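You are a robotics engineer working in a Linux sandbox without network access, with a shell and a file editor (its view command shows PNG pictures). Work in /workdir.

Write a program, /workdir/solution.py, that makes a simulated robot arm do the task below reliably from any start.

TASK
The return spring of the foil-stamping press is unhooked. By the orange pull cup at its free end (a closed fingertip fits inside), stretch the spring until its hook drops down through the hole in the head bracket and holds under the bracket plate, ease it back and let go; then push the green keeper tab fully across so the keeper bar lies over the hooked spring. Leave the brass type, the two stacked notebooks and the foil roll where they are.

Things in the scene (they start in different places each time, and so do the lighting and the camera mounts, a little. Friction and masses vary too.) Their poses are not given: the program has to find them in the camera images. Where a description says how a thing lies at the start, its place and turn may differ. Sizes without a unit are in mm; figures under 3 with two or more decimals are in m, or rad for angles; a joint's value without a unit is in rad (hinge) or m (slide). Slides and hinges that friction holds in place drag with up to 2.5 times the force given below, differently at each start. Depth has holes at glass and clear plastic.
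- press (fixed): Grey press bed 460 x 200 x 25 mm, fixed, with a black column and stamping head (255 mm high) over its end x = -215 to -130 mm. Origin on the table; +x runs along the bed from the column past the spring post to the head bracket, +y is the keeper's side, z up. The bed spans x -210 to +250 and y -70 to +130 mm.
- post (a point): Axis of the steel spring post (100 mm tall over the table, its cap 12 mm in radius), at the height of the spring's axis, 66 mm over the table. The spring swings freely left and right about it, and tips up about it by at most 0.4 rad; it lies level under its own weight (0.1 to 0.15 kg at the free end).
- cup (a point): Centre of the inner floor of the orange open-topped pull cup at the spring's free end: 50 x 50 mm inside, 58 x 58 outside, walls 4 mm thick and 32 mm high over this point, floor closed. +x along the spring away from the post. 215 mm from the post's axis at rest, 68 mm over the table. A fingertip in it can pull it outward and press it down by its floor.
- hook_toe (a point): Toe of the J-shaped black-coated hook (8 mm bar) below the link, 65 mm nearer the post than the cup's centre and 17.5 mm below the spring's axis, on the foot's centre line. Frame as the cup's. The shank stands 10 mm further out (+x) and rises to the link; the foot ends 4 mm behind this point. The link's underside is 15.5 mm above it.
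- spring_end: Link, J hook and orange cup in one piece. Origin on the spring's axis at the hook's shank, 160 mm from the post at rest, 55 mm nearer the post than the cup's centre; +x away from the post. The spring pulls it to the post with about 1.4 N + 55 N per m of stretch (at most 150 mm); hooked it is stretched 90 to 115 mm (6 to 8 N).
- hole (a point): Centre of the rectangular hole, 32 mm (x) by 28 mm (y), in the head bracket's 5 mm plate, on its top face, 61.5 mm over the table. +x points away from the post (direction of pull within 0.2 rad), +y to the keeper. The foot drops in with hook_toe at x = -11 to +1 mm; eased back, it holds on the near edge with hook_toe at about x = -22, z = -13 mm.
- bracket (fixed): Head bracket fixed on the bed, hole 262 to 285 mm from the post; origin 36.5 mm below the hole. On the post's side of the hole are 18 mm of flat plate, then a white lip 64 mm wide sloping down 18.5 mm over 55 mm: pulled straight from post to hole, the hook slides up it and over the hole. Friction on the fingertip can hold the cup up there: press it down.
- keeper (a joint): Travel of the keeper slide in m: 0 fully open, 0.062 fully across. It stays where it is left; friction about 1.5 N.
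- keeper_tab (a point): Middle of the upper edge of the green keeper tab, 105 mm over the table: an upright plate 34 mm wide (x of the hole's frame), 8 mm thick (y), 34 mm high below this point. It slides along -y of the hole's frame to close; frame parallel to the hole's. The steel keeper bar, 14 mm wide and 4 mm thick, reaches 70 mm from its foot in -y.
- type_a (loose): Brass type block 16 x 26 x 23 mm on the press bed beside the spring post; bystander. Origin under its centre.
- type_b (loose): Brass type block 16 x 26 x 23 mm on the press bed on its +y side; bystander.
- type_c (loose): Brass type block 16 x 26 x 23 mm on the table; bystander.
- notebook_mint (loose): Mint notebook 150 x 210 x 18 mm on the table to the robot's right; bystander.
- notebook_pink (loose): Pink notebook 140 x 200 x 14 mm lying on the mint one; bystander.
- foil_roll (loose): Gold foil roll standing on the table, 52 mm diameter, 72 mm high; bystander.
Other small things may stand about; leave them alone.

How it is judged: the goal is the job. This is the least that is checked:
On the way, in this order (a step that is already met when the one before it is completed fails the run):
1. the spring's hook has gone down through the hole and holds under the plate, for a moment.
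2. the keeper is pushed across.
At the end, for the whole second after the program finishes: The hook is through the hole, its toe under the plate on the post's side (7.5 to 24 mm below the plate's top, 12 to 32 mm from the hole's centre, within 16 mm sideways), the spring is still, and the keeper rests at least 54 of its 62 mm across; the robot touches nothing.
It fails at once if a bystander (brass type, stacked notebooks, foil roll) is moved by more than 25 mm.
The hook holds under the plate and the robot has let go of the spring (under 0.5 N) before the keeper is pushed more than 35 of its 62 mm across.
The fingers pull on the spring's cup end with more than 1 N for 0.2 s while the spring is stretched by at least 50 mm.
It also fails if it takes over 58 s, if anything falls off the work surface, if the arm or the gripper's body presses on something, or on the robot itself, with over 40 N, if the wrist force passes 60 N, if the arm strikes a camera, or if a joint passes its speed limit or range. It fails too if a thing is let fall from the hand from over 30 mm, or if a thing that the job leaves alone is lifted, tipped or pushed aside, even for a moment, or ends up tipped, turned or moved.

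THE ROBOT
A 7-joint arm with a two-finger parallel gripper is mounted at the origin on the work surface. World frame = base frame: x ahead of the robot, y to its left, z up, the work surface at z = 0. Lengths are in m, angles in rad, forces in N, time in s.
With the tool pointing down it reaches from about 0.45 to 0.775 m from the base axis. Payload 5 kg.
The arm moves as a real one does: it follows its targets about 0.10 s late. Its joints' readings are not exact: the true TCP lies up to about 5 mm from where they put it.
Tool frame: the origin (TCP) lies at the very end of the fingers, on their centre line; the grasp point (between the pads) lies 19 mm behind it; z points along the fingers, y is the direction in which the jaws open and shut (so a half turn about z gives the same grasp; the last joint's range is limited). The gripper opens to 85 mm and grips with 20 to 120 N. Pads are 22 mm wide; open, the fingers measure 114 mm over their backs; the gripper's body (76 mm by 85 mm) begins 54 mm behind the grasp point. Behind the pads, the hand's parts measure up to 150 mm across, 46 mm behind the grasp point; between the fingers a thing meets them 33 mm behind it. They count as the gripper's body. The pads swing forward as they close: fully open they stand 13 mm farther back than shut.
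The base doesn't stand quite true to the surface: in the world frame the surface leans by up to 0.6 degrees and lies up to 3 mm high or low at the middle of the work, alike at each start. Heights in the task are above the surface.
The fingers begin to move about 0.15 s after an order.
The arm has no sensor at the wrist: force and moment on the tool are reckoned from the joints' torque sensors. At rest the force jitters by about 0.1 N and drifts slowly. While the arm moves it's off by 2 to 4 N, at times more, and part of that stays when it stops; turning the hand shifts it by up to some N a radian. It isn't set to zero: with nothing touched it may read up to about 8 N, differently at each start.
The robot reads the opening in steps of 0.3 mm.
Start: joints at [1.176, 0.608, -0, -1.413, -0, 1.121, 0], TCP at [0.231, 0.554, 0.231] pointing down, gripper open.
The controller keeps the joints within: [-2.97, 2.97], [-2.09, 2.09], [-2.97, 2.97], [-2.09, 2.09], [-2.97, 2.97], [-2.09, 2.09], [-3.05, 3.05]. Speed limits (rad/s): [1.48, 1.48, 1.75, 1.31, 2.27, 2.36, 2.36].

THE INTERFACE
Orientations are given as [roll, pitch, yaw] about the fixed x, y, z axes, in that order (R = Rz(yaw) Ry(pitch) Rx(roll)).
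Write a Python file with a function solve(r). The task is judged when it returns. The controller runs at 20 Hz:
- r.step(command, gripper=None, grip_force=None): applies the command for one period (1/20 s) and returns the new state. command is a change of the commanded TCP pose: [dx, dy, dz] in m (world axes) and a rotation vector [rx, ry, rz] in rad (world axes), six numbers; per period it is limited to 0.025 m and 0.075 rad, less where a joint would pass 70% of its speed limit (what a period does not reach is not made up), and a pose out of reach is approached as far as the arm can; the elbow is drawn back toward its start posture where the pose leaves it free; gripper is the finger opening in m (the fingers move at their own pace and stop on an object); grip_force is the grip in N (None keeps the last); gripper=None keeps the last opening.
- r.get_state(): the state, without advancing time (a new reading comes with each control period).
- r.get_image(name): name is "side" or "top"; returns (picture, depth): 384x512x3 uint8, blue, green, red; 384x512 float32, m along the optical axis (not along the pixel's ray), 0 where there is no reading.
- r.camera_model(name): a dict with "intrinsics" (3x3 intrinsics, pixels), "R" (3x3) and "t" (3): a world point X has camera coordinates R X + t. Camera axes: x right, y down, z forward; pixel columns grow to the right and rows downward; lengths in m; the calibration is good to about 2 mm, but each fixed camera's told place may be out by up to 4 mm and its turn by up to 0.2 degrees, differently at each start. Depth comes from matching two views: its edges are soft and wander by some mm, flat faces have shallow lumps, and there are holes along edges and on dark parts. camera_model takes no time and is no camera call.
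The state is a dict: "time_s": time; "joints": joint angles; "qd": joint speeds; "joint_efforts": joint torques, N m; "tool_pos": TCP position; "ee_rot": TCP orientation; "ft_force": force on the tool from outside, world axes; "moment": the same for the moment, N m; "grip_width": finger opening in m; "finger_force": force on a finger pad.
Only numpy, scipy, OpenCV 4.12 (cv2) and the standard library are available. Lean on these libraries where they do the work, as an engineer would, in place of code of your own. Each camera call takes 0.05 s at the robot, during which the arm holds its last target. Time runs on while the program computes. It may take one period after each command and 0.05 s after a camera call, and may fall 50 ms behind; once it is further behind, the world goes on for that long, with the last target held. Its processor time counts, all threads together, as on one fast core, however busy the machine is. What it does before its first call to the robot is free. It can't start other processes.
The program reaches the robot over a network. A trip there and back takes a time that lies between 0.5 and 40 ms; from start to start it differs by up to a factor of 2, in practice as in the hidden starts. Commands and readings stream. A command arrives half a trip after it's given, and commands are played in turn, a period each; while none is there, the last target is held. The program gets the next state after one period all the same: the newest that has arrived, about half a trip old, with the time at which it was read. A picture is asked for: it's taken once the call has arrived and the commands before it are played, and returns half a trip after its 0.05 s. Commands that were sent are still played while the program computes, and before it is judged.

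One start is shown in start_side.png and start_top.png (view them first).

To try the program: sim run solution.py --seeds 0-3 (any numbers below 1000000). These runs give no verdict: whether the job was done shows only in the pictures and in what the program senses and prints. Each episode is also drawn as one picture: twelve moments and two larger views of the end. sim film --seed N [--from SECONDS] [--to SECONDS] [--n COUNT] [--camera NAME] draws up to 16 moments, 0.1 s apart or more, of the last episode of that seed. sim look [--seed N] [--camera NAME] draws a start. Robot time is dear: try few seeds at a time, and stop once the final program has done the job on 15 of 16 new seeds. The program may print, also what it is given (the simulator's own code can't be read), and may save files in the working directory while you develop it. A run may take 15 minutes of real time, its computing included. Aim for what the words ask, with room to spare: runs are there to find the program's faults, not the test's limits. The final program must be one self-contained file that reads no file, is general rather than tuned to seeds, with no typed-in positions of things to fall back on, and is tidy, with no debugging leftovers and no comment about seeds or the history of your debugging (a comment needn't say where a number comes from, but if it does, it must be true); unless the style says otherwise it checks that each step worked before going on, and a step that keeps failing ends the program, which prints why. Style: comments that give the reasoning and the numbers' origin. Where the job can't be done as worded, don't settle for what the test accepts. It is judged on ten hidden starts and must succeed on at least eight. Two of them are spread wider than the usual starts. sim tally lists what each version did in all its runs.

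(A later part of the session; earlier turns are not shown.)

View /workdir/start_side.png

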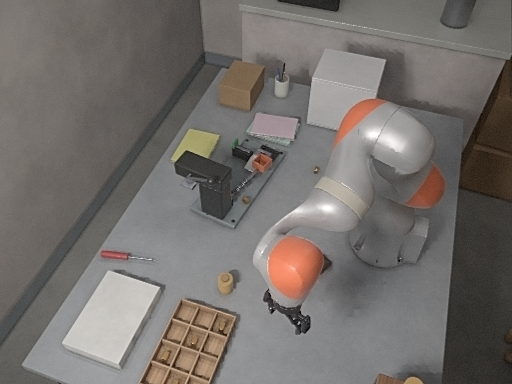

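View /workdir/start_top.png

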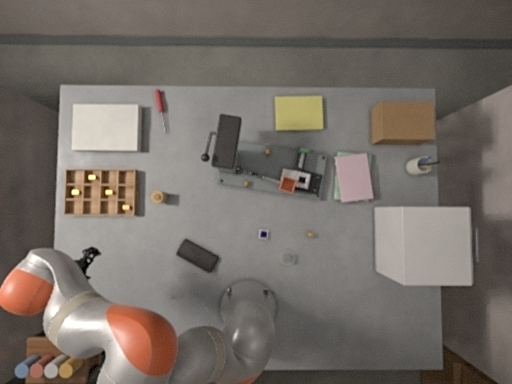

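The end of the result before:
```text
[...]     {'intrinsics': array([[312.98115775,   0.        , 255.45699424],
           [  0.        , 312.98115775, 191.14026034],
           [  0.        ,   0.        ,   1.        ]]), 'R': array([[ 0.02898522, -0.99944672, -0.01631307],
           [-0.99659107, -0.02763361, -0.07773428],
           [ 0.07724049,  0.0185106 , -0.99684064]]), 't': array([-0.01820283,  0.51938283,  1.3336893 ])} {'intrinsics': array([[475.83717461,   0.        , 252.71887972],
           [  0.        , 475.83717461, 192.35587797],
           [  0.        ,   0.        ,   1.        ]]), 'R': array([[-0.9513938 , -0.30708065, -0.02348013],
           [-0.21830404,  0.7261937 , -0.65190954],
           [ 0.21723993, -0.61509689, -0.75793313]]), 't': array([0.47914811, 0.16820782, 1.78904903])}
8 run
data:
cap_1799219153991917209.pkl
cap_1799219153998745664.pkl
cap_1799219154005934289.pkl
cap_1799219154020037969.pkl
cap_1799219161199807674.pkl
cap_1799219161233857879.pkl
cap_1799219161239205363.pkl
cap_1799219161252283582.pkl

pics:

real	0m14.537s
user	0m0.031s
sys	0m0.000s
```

```bash
cd /workdir; cat > v1.py <<'E'
import numpy as np,cv2,pickle,glob
fs=sorted(glob.glob('data/cap_*'))
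def cloud(dep,m):
    K,R,t=m['intrinsics'],m['R'],m['t']
    v,u=np.indices(dep.shape)
    c=np.stack([(u-K[0,2])/K[0,0]*dep,(v-K[1,2])/K[1,1]*dep,dep],-1)
    return (c-t)@R
rows=[]
for f in fs:
    d=pickle.load(open(f,'rb'))
    print(f,d['top_m']['t'])
    im=np.mean([a for a,b in d['top']],0).astype(np.uint8)
    D=np.array([b for a,b in d['top']]); D[D==0]=np.nan
    dep=np.nan_to_num(np.nanmedian(D,0))
    print(np.nanmedian(np.nanstd(D,0)[100:250,150:350]))
    P=cloud(dep,d['top_m'])
    h=cv2.applyColorMap(np.clip(P[...,2]/0.12*255,0,255).astype(np.uint8),cv2.COLORMAP_TURBO);h[dep==0]=0
    s=np.s_[110:225,175:350]
    rows.append(np.hstack([cv2.resize(im[s],None,fx=4,fy=4,interpolation=cv2.INTER_CUBIC),cv2.resize(h[s],None,fx=4,fy=4,interpolation=0)]))
cv2.imwrite('z.png',np.vstack(rows[:4]));cv2.imwrite('z2.png',np.vstack(rows[4:]))
E
python3 -W ignore v1.py
```

View /workdir/z.png

View /workdir/z2.png

```text
data/cap_1799219153991917209.pkl [-0.03606954  0.52580931  1.35462207]
0.0026328503
data/cap_1799219153998745664.pkl [-0.0121427   0.50329685  1.36924931]
0.0026534882
data/cap_1799219154005934289.pkl [-0.02476354  0.52433707  1.33107524]
0.0025767195
data/cap_1799219154020037969.pkl [-0.00453663  0.52250378  1.35024793]
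0.0026488125
data/cap_1799219161199807674.pkl [-0.01820283  0.51938283  1.3336893 ]
0.002619179
data/cap_1799219161233857879.pkl [-0.0152407   0.52776213  1.35290559]
0.002667987
data/cap_1799219161239205363.pkl [-0.01749794  0.51265347  1.3478077 ]
0.002617321
data/cap_1799219161252283582.pkl [-0.03668479  0.52614945  1.35278741]
0.0026143375
```

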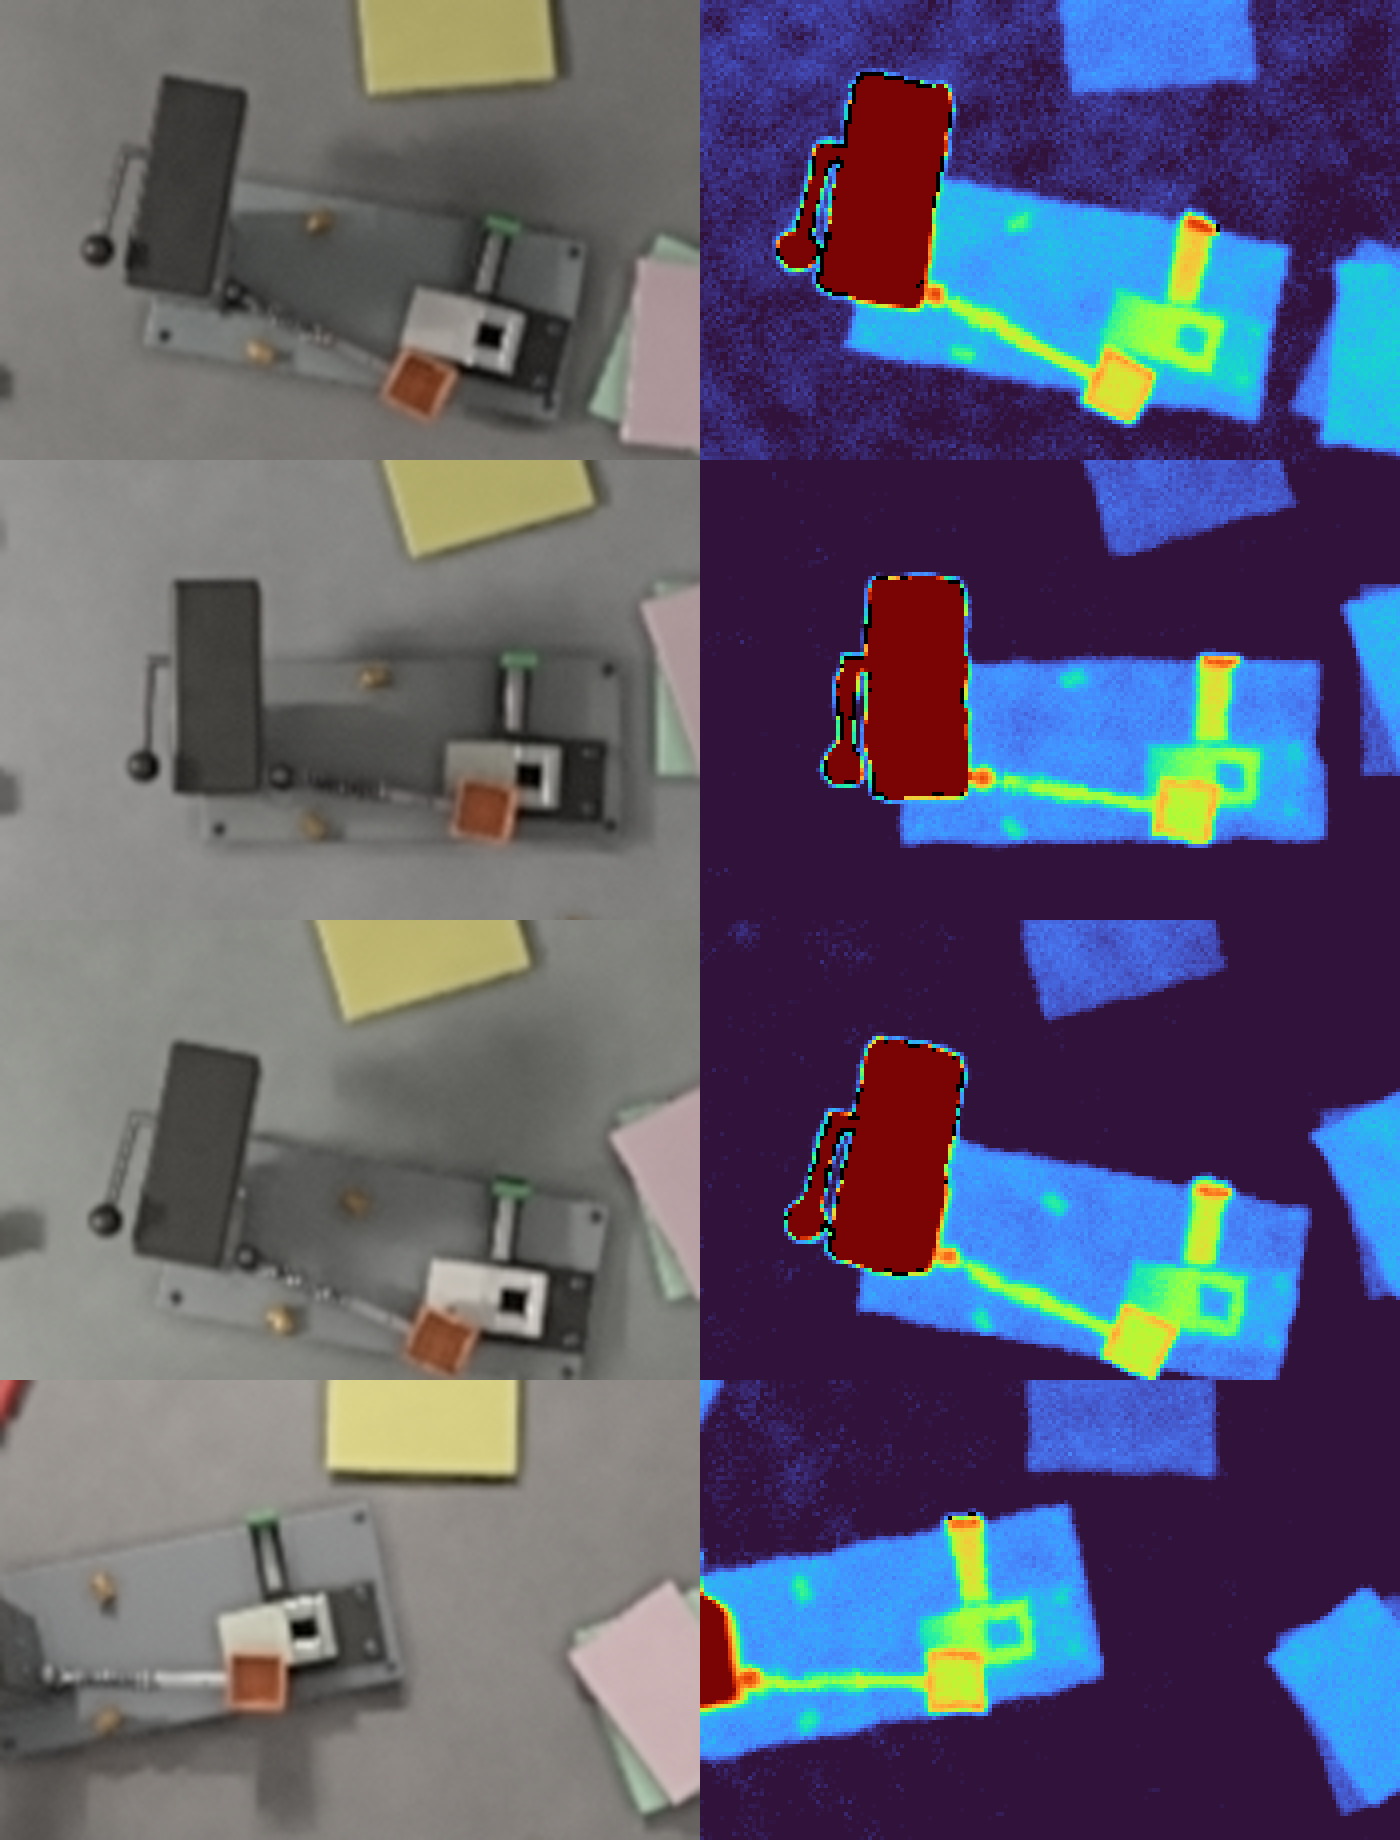

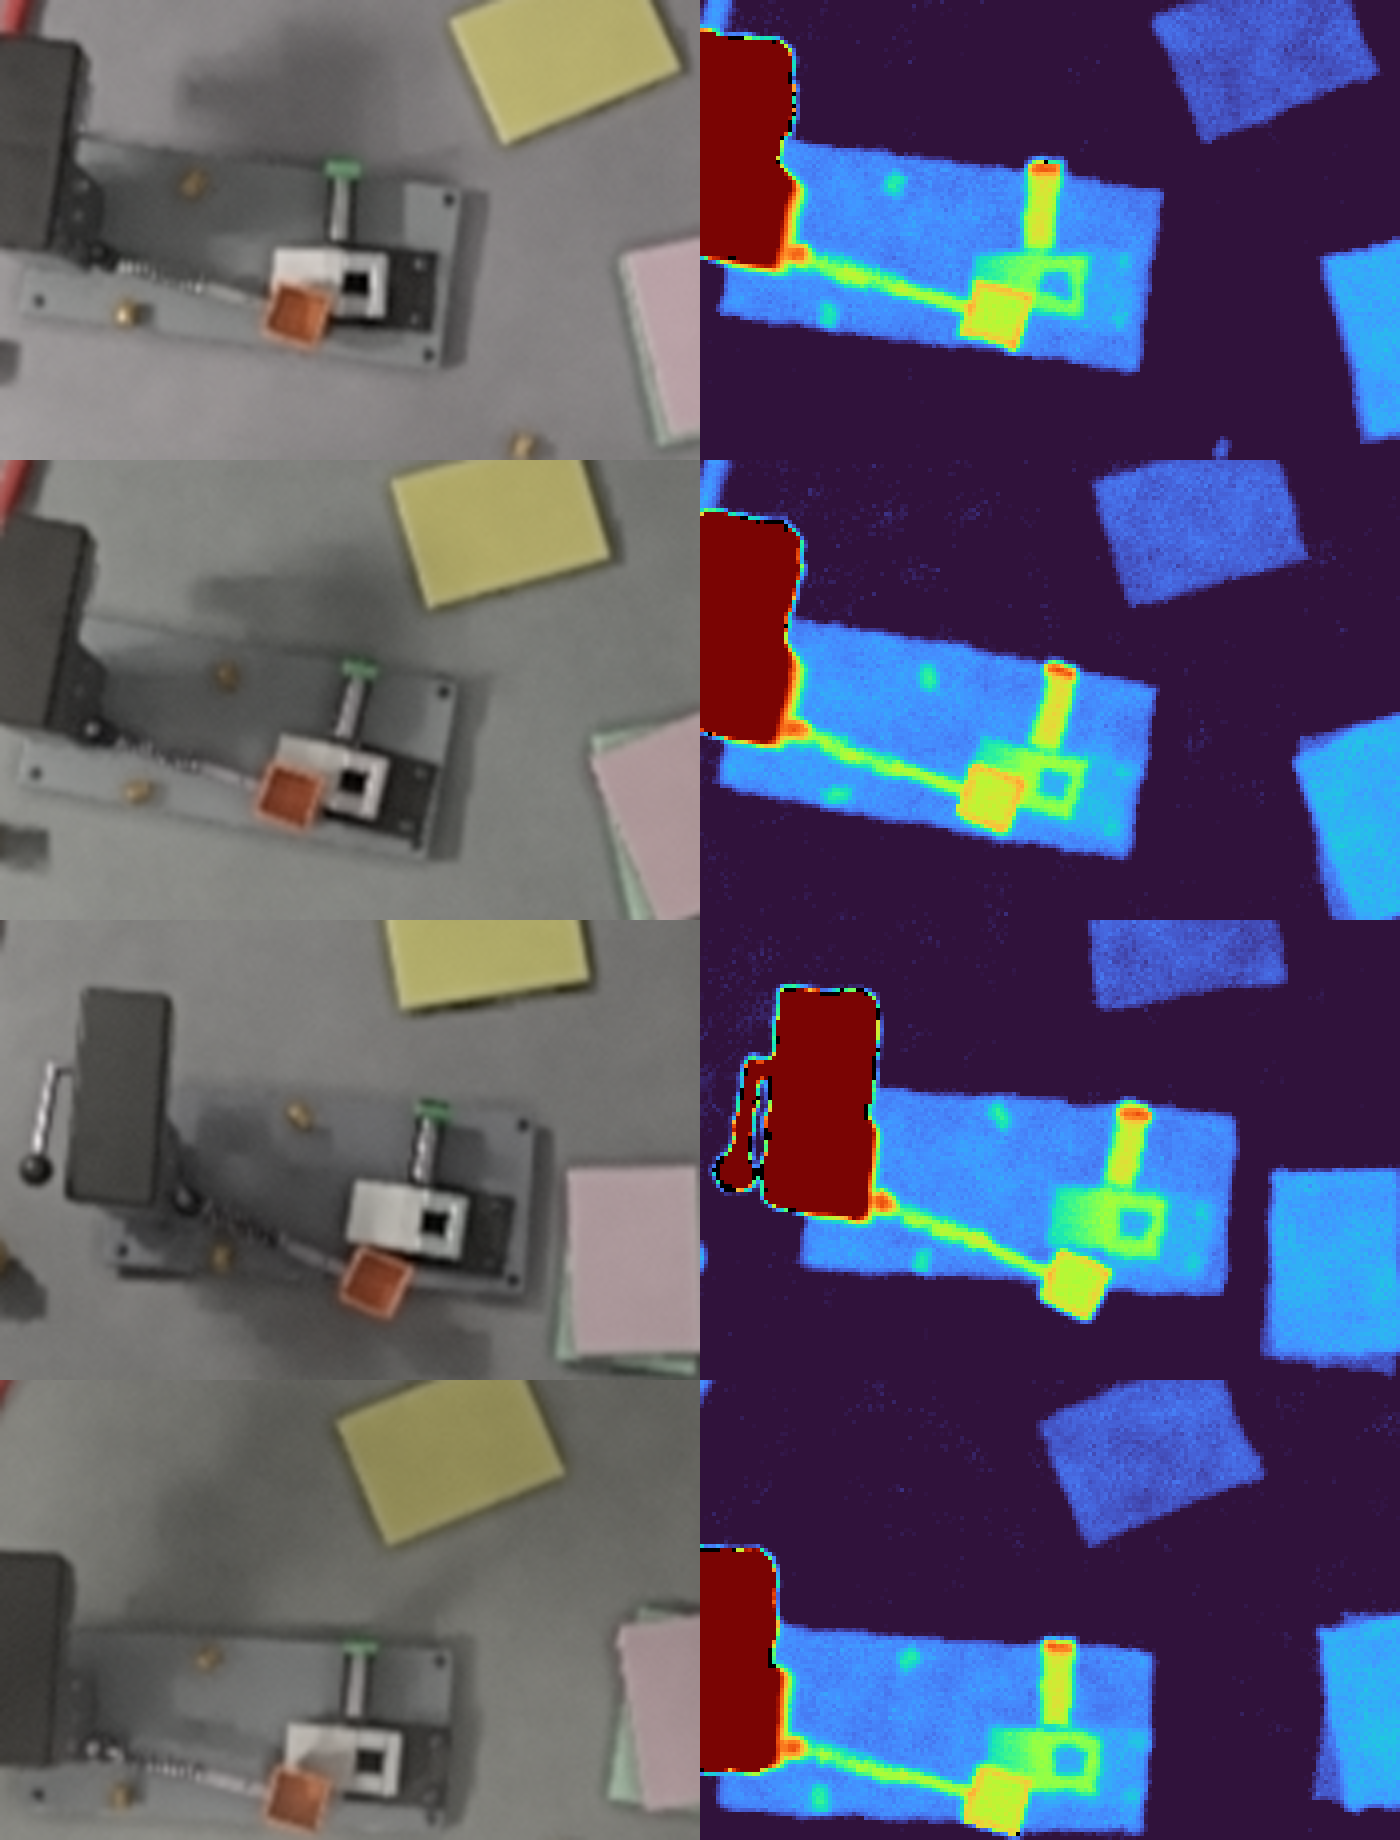

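```bash
cd /workdir; cat > v2.py <<'E'
import numpy as np,cv2,pickle,glob
fs=sorted(glob.glob('data/cap_*'))
exec(open('v1.py').read().split('rows=[]')[0])
def ortho(im,m,z,c,half=(0.12,0.16),res=0.001):
    xs=c[0]-np.arange(-half[0],half[0],res); ys=c[1]-np.arange(-half[1],half[1],res)
    X,Y=np.meshgrid(xs,ys,indexing='ij')
    p=(np.stack([X,Y,np.full_like(X,z)],-1)@m['R'].T+m['t'])@m['intrinsics'].T
    return cv2.remap(im,(p[...,0]/p[...,2]).astype('f4'),(p[...,1]/p[...,2]).astype('f4'),cv2.INTER_CUBIC)
T=[]
for f in fs:
    d=pickle.load(open(f,'rb'))
    out=[]
    for n in('top','side'):
        im=np.mean([a for a,b in d[n]],0).astype(np.uint8)
        D=np.array([b for a,b in d[n]]); D[D==0]=np.nan
        dep=np.nan_to_num(np.nanmedian(D,0)); m=d[n+'_m']
        P=cloud(dep,m)
        hsv=cv2.cvtColor(im,cv2.COLOR_BGR2HSV)
        w=(P[...,0]>.3)&(P[...,0]<.8)&(abs(P[...,1])<.45)&(dep>0)
        t=w&(abs(P[...,2])<.015)
        for _ in range(4):
            A=np.c_[P[t][:,0]-.55,P[t][:,1],np.ones(t.sum())];co=np.linalg.lstsq(A,P[t][:,2],rcond=None)[0]
            h=P[...,2]-co[0]*(P[...,0]-.55)-co[1]*P[...,1]-co[2]; t=w&(abs(h)<.005)
        o=w&(hsv[...,0]<14)&(hsv[...,1]>110)&(h>.05)&(h<.12)
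        g=w&(hsv[...,0]>50)&(hsv[...,0]<85)&(hsv[...,1]>70)&(h>.05)&(h<.12)
        print(n,co.round(4),o.sum(),P[o].mean(0).round(4),np.median(hsv[o],0),g.sum(),P[g].mean(0).round(4),np.median(hsv[g],0), (-m['R'].T@m['t']).round(2))
        if n=='top': c=P[o].mean(0)+[.05,-.03,0]
        out.append(ortho(im,m,.0615,c,res=.0008))
    T.append(np.hstack(out))
cv2.imwrite('z.png',np.hstack([np.vstack(T[:4]),np.vstack(T[4:])]))
E
python3 -W ignore v2.py
```

View /workdir/z.png

```text
top [0.0057 0.0035 0.0024] 155 [ 0.4631 -0.128   0.0739] [  9. 173. 119.] 0 [nan nan nan] [nan nan nan] [ 0.43 -0.    1.39]
side [ 0.003   0.0041 -0.0038] 218 [ 0.4682 -0.1258  0.0758] [ 10.  143.  174.5] 11 [ 0.6349 -0.2045  0.082 ] [ 62.  74. 100.] [0.12 1.15 1.49]
top [ 0.0047  0.0015 -0.0043] 160 [ 0.4796 -0.1717  0.0684] [  9.  167.  121.5] 0 [nan nan nan] [nan nan nan] [ 0.44 -0.02  1.39]
side [ 0.0017  0.0007 -0.0024] 203 [ 0.4834 -0.1771  0.0761] [  9. 150. 123.] 17 [ 0.6339 -0.2045  0.077 ] [66. 82. 74.] [0.1  1.15 1.46]
top [ 0.003   0.0048 -0.0037] 158 [ 0.4208 -0.1471  0.0676] [ 10. 161. 132.] 3 [ 0.5885 -0.2241  0.0546] [60. 84. 67.] [ 0.43 -0.03  1.36]
side [ 0.0014  0.0035 -0.0041] 224 [ 0.4147 -0.1445  0.0784] [ 10.  145.  142.5] 11 [ 0.5715 -0.22    0.0696] [64. 79. 86.] [0.12 1.13 1.46]
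top [ 0.0017  0.0079 -0.0025] 143 [0.5479 0.0559 0.0698] [  9. 163. 140.] 0 [nan nan nan] [nan nan nan] [ 0.42 -0.02  1.39]
side [ 0.0004  0.0029 -0.0025] 231 [0.5479 0.0447 0.0781] [  8. 155.  93.] 6 [0.7125 0.0386 0.0776] [66.  76.  42.5] [0.12 1.15 1.47]
top [ 0.0062  0.0026 -0.0047] 161 [0.5275 0.0215 0.0676] [  9. 163. 141.] 0 [nan nan nan] [nan nan nan] [ 0.42 -0.03  1.37]
side [ 0.      0.0044 -0.0028] 227 [0.5338 0.0184 0.0747] [ 10. 142. 163.] 17 [ 0.6816 -0.0209  0.0796] [ 66.  81. 102.] [0.1  1.13 1.48]
top [ 0.0017  0.0025 -0.0023] 158 [0.513  0.0251 0.0701] [  8. 168. 126.] 0 [nan nan nan] [nan nan nan] [ 0.42 -0.03  1.39]
side [ 0.0005  0.005  -0.0058] 230 [0.5162 0.0253 0.0756] [  8.  137.5 149. ] 8 [ 0.6487 -0.0399  0.0833] [63.  73.5 90. ] [0.14 1.12 1.49]
top [ 0.0041  0.0045 -0.0037] 162 [ 0.4704 -0.0777  0.0665] [  8.  169.5 120. ] 3 [ 0.6389 -0.1477  0.0864] [64. 74. 86.] [ 0.43 -0.01  1.38]
side [ 0.0057  0.0056 -0.001 ] 228 [ 0.4733 -0.0754  0.0789] [  8.  144.  151.5] 16 [ 0.6463 -0.1412  0.0815] [66.  88.5 88.5] [0.11 1.14 1.48]
top [ 0.0044 -0.0003 -0.0035] 138 [ 0.426  -0.0043  0.0668] [  9. 141. 129.] 0 [nan nan nan] [nan nan nan] [ 0.45 -0.03  1.38]
side [0.005  0.0045 0.0022] 228 [ 4.307e-01 -3.000e-04  8.340e-02] [ 10.  148.  165.5] 6 [ 0.5825 -0.0578  0.083 ] [63.5 73.  66. ] [0.12 1.13 1.47]
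```

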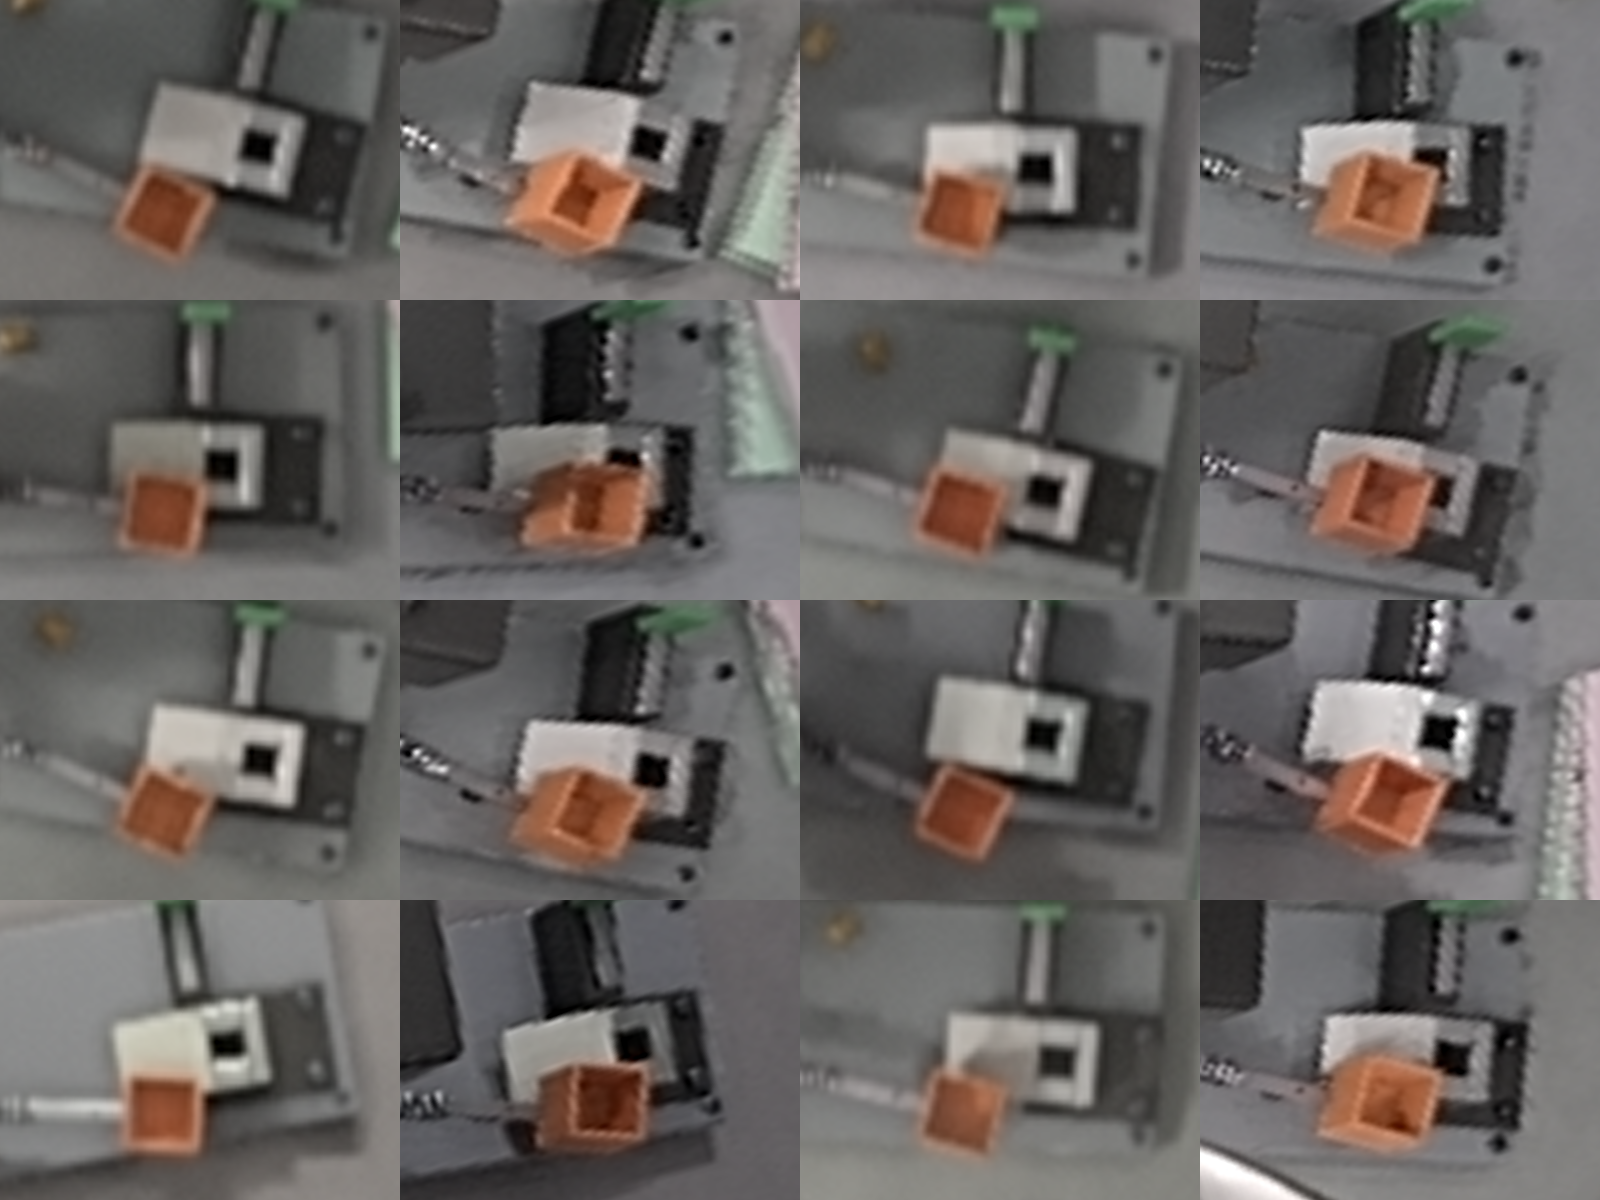

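```bash
cd /workdir; cat > perc.py <<'E'
import cv2
import numpy as np
from scipy import ndimage
from scipy.spatial.transform import Rotation

# ---- Geometry from the task description (m) ----
CUP_REST = 0.215        # post axis to cup centre, spring at rest
CUP_FLOOR_Z = 0.068
CUP_RIM_Z = 0.100
CUP_HALF_IN = 0.025
CUP_OUT = 0.058
PLATE_Z = 0.0615
HOLE_SIZE = (0.032, 0.028)
TAB_TOP_Z = 0.105
TAB_HEIGHT = 0.034

class Failure(Exception):
    """A step could not be done; the message says why."""


def unit(angle):
    return np.array([np.cos(angle), np.sin(angle)])


def bearing(v):
    return np.arctan2(v[1], v[0])


def wrap(angle):
    return (angle + np.pi) % (2 * np.pi) - np.pi


class View:
    """A few averaged frames of one camera, with heights over the table."""

    def __init__(self, r, name, frames=4):
        shots = [r.get_image(name) for _ in range(frames)]
        model = r.camera_model(name)
        self.K, self.R, self.t = (np.asarray(model[k]) for k in ("intrinsics", "R", "t"))
        self.colour = np.mean([s[0] for s in shots], axis=0, dtype=np.float32)
        depths = np.array([s[1] for s in shots])
        count = (depths > 0).sum(axis=0)
        depth = depths.sum(axis=0) / np.maximum(count, 1)
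        v, u = np.indices(depth.shape)
        rays = np.dstack([u, v, np.ones_like(u)]) @ np.linalg.inv(self.K).T
        self.points = (rays * depth[..., None] - self.t) @ self.R
        x, y, z = np.moveaxis(self.points, -1, 0)
        self.in_reach = (count > 0) & (x > 0.25) & (x < 0.85) & (np.abs(y) < 0.55)
        xyz = self.points[self.in_reach][::5]
        basis = np.c_[xyz[:, :2], np.ones(len(xyz))]
        plane = np.zeros(3)
        for band in (0.015, 0.008, 0.005):
            on = np.abs(xyz[:, 2] - basis @ plane) < band
            plane = np.linalg.lstsq(basis[on], xyz[on, 2], rcond=None)[0]
        self.height = np.where(count > 0, z - plane[0] * x - plane[1] * y - plane[2], 0)

    def project(self, xyz):
        p = (xyz @ self.R.T + self.t) @ self.K.T
        return (p[..., :2] / p[..., 2:]).astype(np.float32)

    def patch(self, centre, z, half, angle=0.0):
        """Colour on a 1 mm grid in the level plane at height z, and the grid's world xy."""
        steps = np.arange(-round(half * 1000), round(half * 1000) + 1) / 1000
        xy = centre + steps[:, None, None] * unit(angle) + steps[None, :, None] * unit(angle + np.pi / 2)
        pixels = self.project(np.dstack([xy, np.full(xy.shape[:2], z)]))
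        return cv2.remap(self.colour, pixels, None, cv2.INTER_LINEAR), xy


def redness(bgr):
    return bgr[..., 2] - bgr[..., 1]


def greenness(bgr):
    return bgr[..., 1] - (bgr[..., 0] + bgr[..., 2]) / 2


def blob(mask, seed_score):
    labels, _ = ndimage.label(mask)
    return labels == labels.flat[np.argmax(np.where(mask, seed_score, -np.inf))]


def find_cup(view):
    hsv = cv2.cvtColor(view.colour / 255, cv2.COLOR_BGR2HSV)
    mask = (view.in_reach & (hsv[..., 0] > 6) & (hsv[..., 0] < 29) & (hsv[..., 1] > 0.4)
            & (view.height > 0.05) & (view.height < 0.115))
    labels, n = ndimage.label(mask)
    sizes = np.bincount(labels.ravel())[1:]
    for label in np.argsort(-sizes)[:4] + 1:
        rough = view.points[labels == label][:, :2].mean(axis=0)
        colour, xy = view.patch(rough, 0.082, 0.06)
        red = redness(colour)
        inside = blob(red > 0.5 * np.median(red[40:81, 40:81]), -np.linalg.norm(xy - rough, axis=-1))
        inside = ndimage.binary_fill_holes(inside)
        print('cup side',np.sqrt(inside.sum()))
        if abs(np.sqrt(inside.sum()) / 1000 - CUP_OUT) < 0.008:
            return xy[inside].mean(axis=0)
    raise Failure("no orange cup in the top view")


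def line_direction(offsets, weights, near, far, half_width, angles):
    """Bearing of the ray from the origin along which the weighted points lie."""
    def on_ray(angle):
        along = offsets @ unit(angle)
        return (along > near) & (along < far) & (np.abs(offsets @ unit(angle + np.pi / 2)) < half_width)
    angle = max(angles, key=lambda a: weights[on_ray(a)].sum())
    for _ in range(3):
        on = on_ray(angle)
        angle = bearing(weights[on] @ offsets[on])
    return angle


def find_post(view, cup):
    offsets = view.points[..., :2] - cup
    near = view.in_reach & (view.height > 0.04) & (view.height < 0.09) & (np.linalg.norm(offsets, axis=-1) < 0.19)
    angle = line_direction(offsets[near], view.height[near] - 0.04, 0.09, 0.185, 0.012, np.arange(-np.pi, np.pi, 0.04))
    return cup + CUP_REST * unit(angle)


def find_hole(view, post, cup):
    heading = bearing(cup - post)
    colour, xy = view.patch(post + 0.27 * unit(heading), PLATE_Z, 0.18, heading)
    grey = colour.mean(axis=-1)
    core = cv2.blur(grey, (19, 19))
    # brightness all round: closing fills a dark spot only up to its rim's level
    closed = cv2.morphologyEx(cv2.blur(grey, (5, 5)), cv2.MORPH_CLOSE, np.ones((41, 41), np.uint8))
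    contrast = (closed - core) * closed / (core + 30)
    reach = np.linalg.norm(xy - post, axis=-1)
    contrast[(reach < 0.245) | (reach > 0.305)] = 0
    hole = xy.reshape(-1, 2)[np.argmax(contrast)]
    print('contrast',contrast.max())
    for _ in range(2):
        colour, xy = view.patch(hole, PLATE_Z, 0.025, bearing(hole - post))
        grey = colour.max(axis=-1)
        level = (np.median(grey[20:31, 20:31]) + np.percentile(grey, 75)) / 2
        dark = blob(grey < level, -np.linalg.norm(xy - hole, axis=-1))
        hole = xy[dark].mean(axis=0)
    print('hole area',dark.sum())
    return hole


def find_tab(view, hole, heading):
    colour, xy = view.patch(hole + 0.085 * unit(heading + np.pi / 2), TAB_TOP_Z - TAB_HEIGHT / 2, 0.08, heading)
    green = cv2.blur(greenness(colour), (3, 3))
    green -= np.median(green)
    tab = blob(green > 0.5 * green.max(), green)
    print('green',green.max(),tab.sum())
    return np.average(xy[tab], axis=0, weights=green[tab])
E
cat > v3.py <<'E'
import pickle,glob,time
from perc import *
class Fake:
    def __init__(s,d): s.d=d;s.i=0
    def get_image(s,n): s.i+=1; return s.d[n][s.i%len(s.d[n])]
    def camera_model(s,n): return s.d[n+'_m']
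T=[]
for f in sorted(glob.glob('data/cap_*')):
    d=pickle.load(open(f,'rb'));t=time.time()
    v=View(Fake(d),'top');cup=find_cup(v);post=find_post(v,cup);hole=find_hole(v,post,cup);hd=bearing(hole-post);tab=find_tab(v,hole,hd)
    t=time.time()-t
    o=v.points[...,:2]-tab; m=(v.height>.05)&(v.height<.09)&(np.linalg.norm(o,axis=-1)<.08)
    a=line_direction(o[m],v.height[m]-.05,.02,.07,.022,hd-np.pi/2+np.arange(-.4,.4,.04))+np.pi/2
    print('>>',cup.round(4),post.round(4),hole.round(4),'L %.4f hd %.3f swing %.3f yaw-hd %.3f'%(np.linalg.norm(hole-post),hd,bearing(cup-post)-hd,a-hd),'tab',((tab-hole)@unit(a)).round(4),((tab-hole)@unit(a+np.pi/2)).round(4),np.linalg.norm(tab-hole).round(4),round(t,2))
    im,xy=v.patch(hole-.09*unit(a),PLATE_Z,.2,a); im=cv2.resize(im.astype('u1'),None,fx=2,fy=2)
    for p,z in((cup,.1),(post,.1),(hole,PLATE_Z),(tab,.105)):
        C=-v.R.T@v.t; q=C[:2]+(p-C[:2])*(C[2]-PLATE_Z)/(C[2]-z)
        i,j=np.unravel_index(np.argmin(np.linalg.norm(xy-q,axis=-1)),xy.shape[:2]); cv2.drawMarker(im,(int(2*j),int(2*i)),(255,255,0),cv2.MARKER_CROSS,14)
    T.append(im[:,200:700])
cv2.imwrite('z.png',np.vstack([np.hstack(T[:4]),np.hstack(T[4:8])]))
E
python3 v3.py
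```

View /workdir/z.png

```text
cup side 61.87083319303208
contrast 31.63718
hole area 356
green 2.2648926 1733
>> [ 0.4624 -0.1273] [ 0.6498 -0.2328] [0.4899 0.0164] L 0.2960 hd 2.141 swing 0.488 yaw-hd -0.168 tab -0.0301 0.0231 0.0379 0.06
cup side 60.473134530963414
contrast 22.337894
hole area 849
green 4.229153 555
>> [ 0.4785 -0.1714] [ 0.6879 -0.2202] [ 0.5046 -0.0152] L 0.2750 hd 2.300 swing 0.612 yaw-hd -0.262 tab 0.0429 0.0301 0.0524 0.04
cup side 61.318838867023565
contrast 64.464554
hole area 1413
green 5.3837075 406
>> [ 0.4223 -0.1466] [ 0.6066 -0.2574] [0.5126 0.0217] L 0.2945 hd 1.896 swing 0.705 yaw-hd -0.373 tab -0.0069 0.0679 0.0683 0.04
cup side 107.48023074035522
cup side 61.106464469808756
contrast 69.75333
hole area 1189
green 1.9096408 1290
>> [0.5446 0.0536] [0.7579 0.0267] [ 0.5311 -0.0759] L 0.2489 hd -2.717 swing 5.733 yaw-hd 5.917 tab -0.0576 -0.0055 0.0578 0.04
cup side 59.57348403442592
contrast 54.64552
hole area 1216
green 5.1244307 126
>> [0.5269 0.022 ] [ 0.7294 -0.0501] [ 0.5057 -0.1402] L 0.2411 hd -2.759 swing 5.558 yaw-hd 4.329 tab -0.1774 0.0032 0.1774 0.04
cup side 61.24540799113024
contrast 31.325628
hole area 1567
green 3.6201851 65
>> [0.5129 0.0255] [ 0.6912 -0.0947] [ 0.4684 -0.1356] L 0.2266 hd -2.960 swing 5.509 yaw-hd 4.531 tab -0.1471 -0.1027 0.1795 0.04
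cup side 62.385895841928885
contrast 25.834312
hole area 1679
green 3.7127957 364
>> [ 0.4698 -0.0778] [ 0.6693 -0.1581] [0.5171 0.1014] L 0.3009 hd 2.101 swing 0.658 yaw-hd 0.005 tab -0.0073 0.0259 0.0269 0.04
cup side 61.465437442517235
contrast 120.49302
hole area 591
green 0.9584961 381
>> [ 0.4276 -0.0052] [ 0.62   -0.1011] [ 0.3248 -0.0691] L 0.2970 hd 3.033 swing -0.354 yaw-hd -1.463 tab -0.0677 0.0785 0.1037 0.03
```

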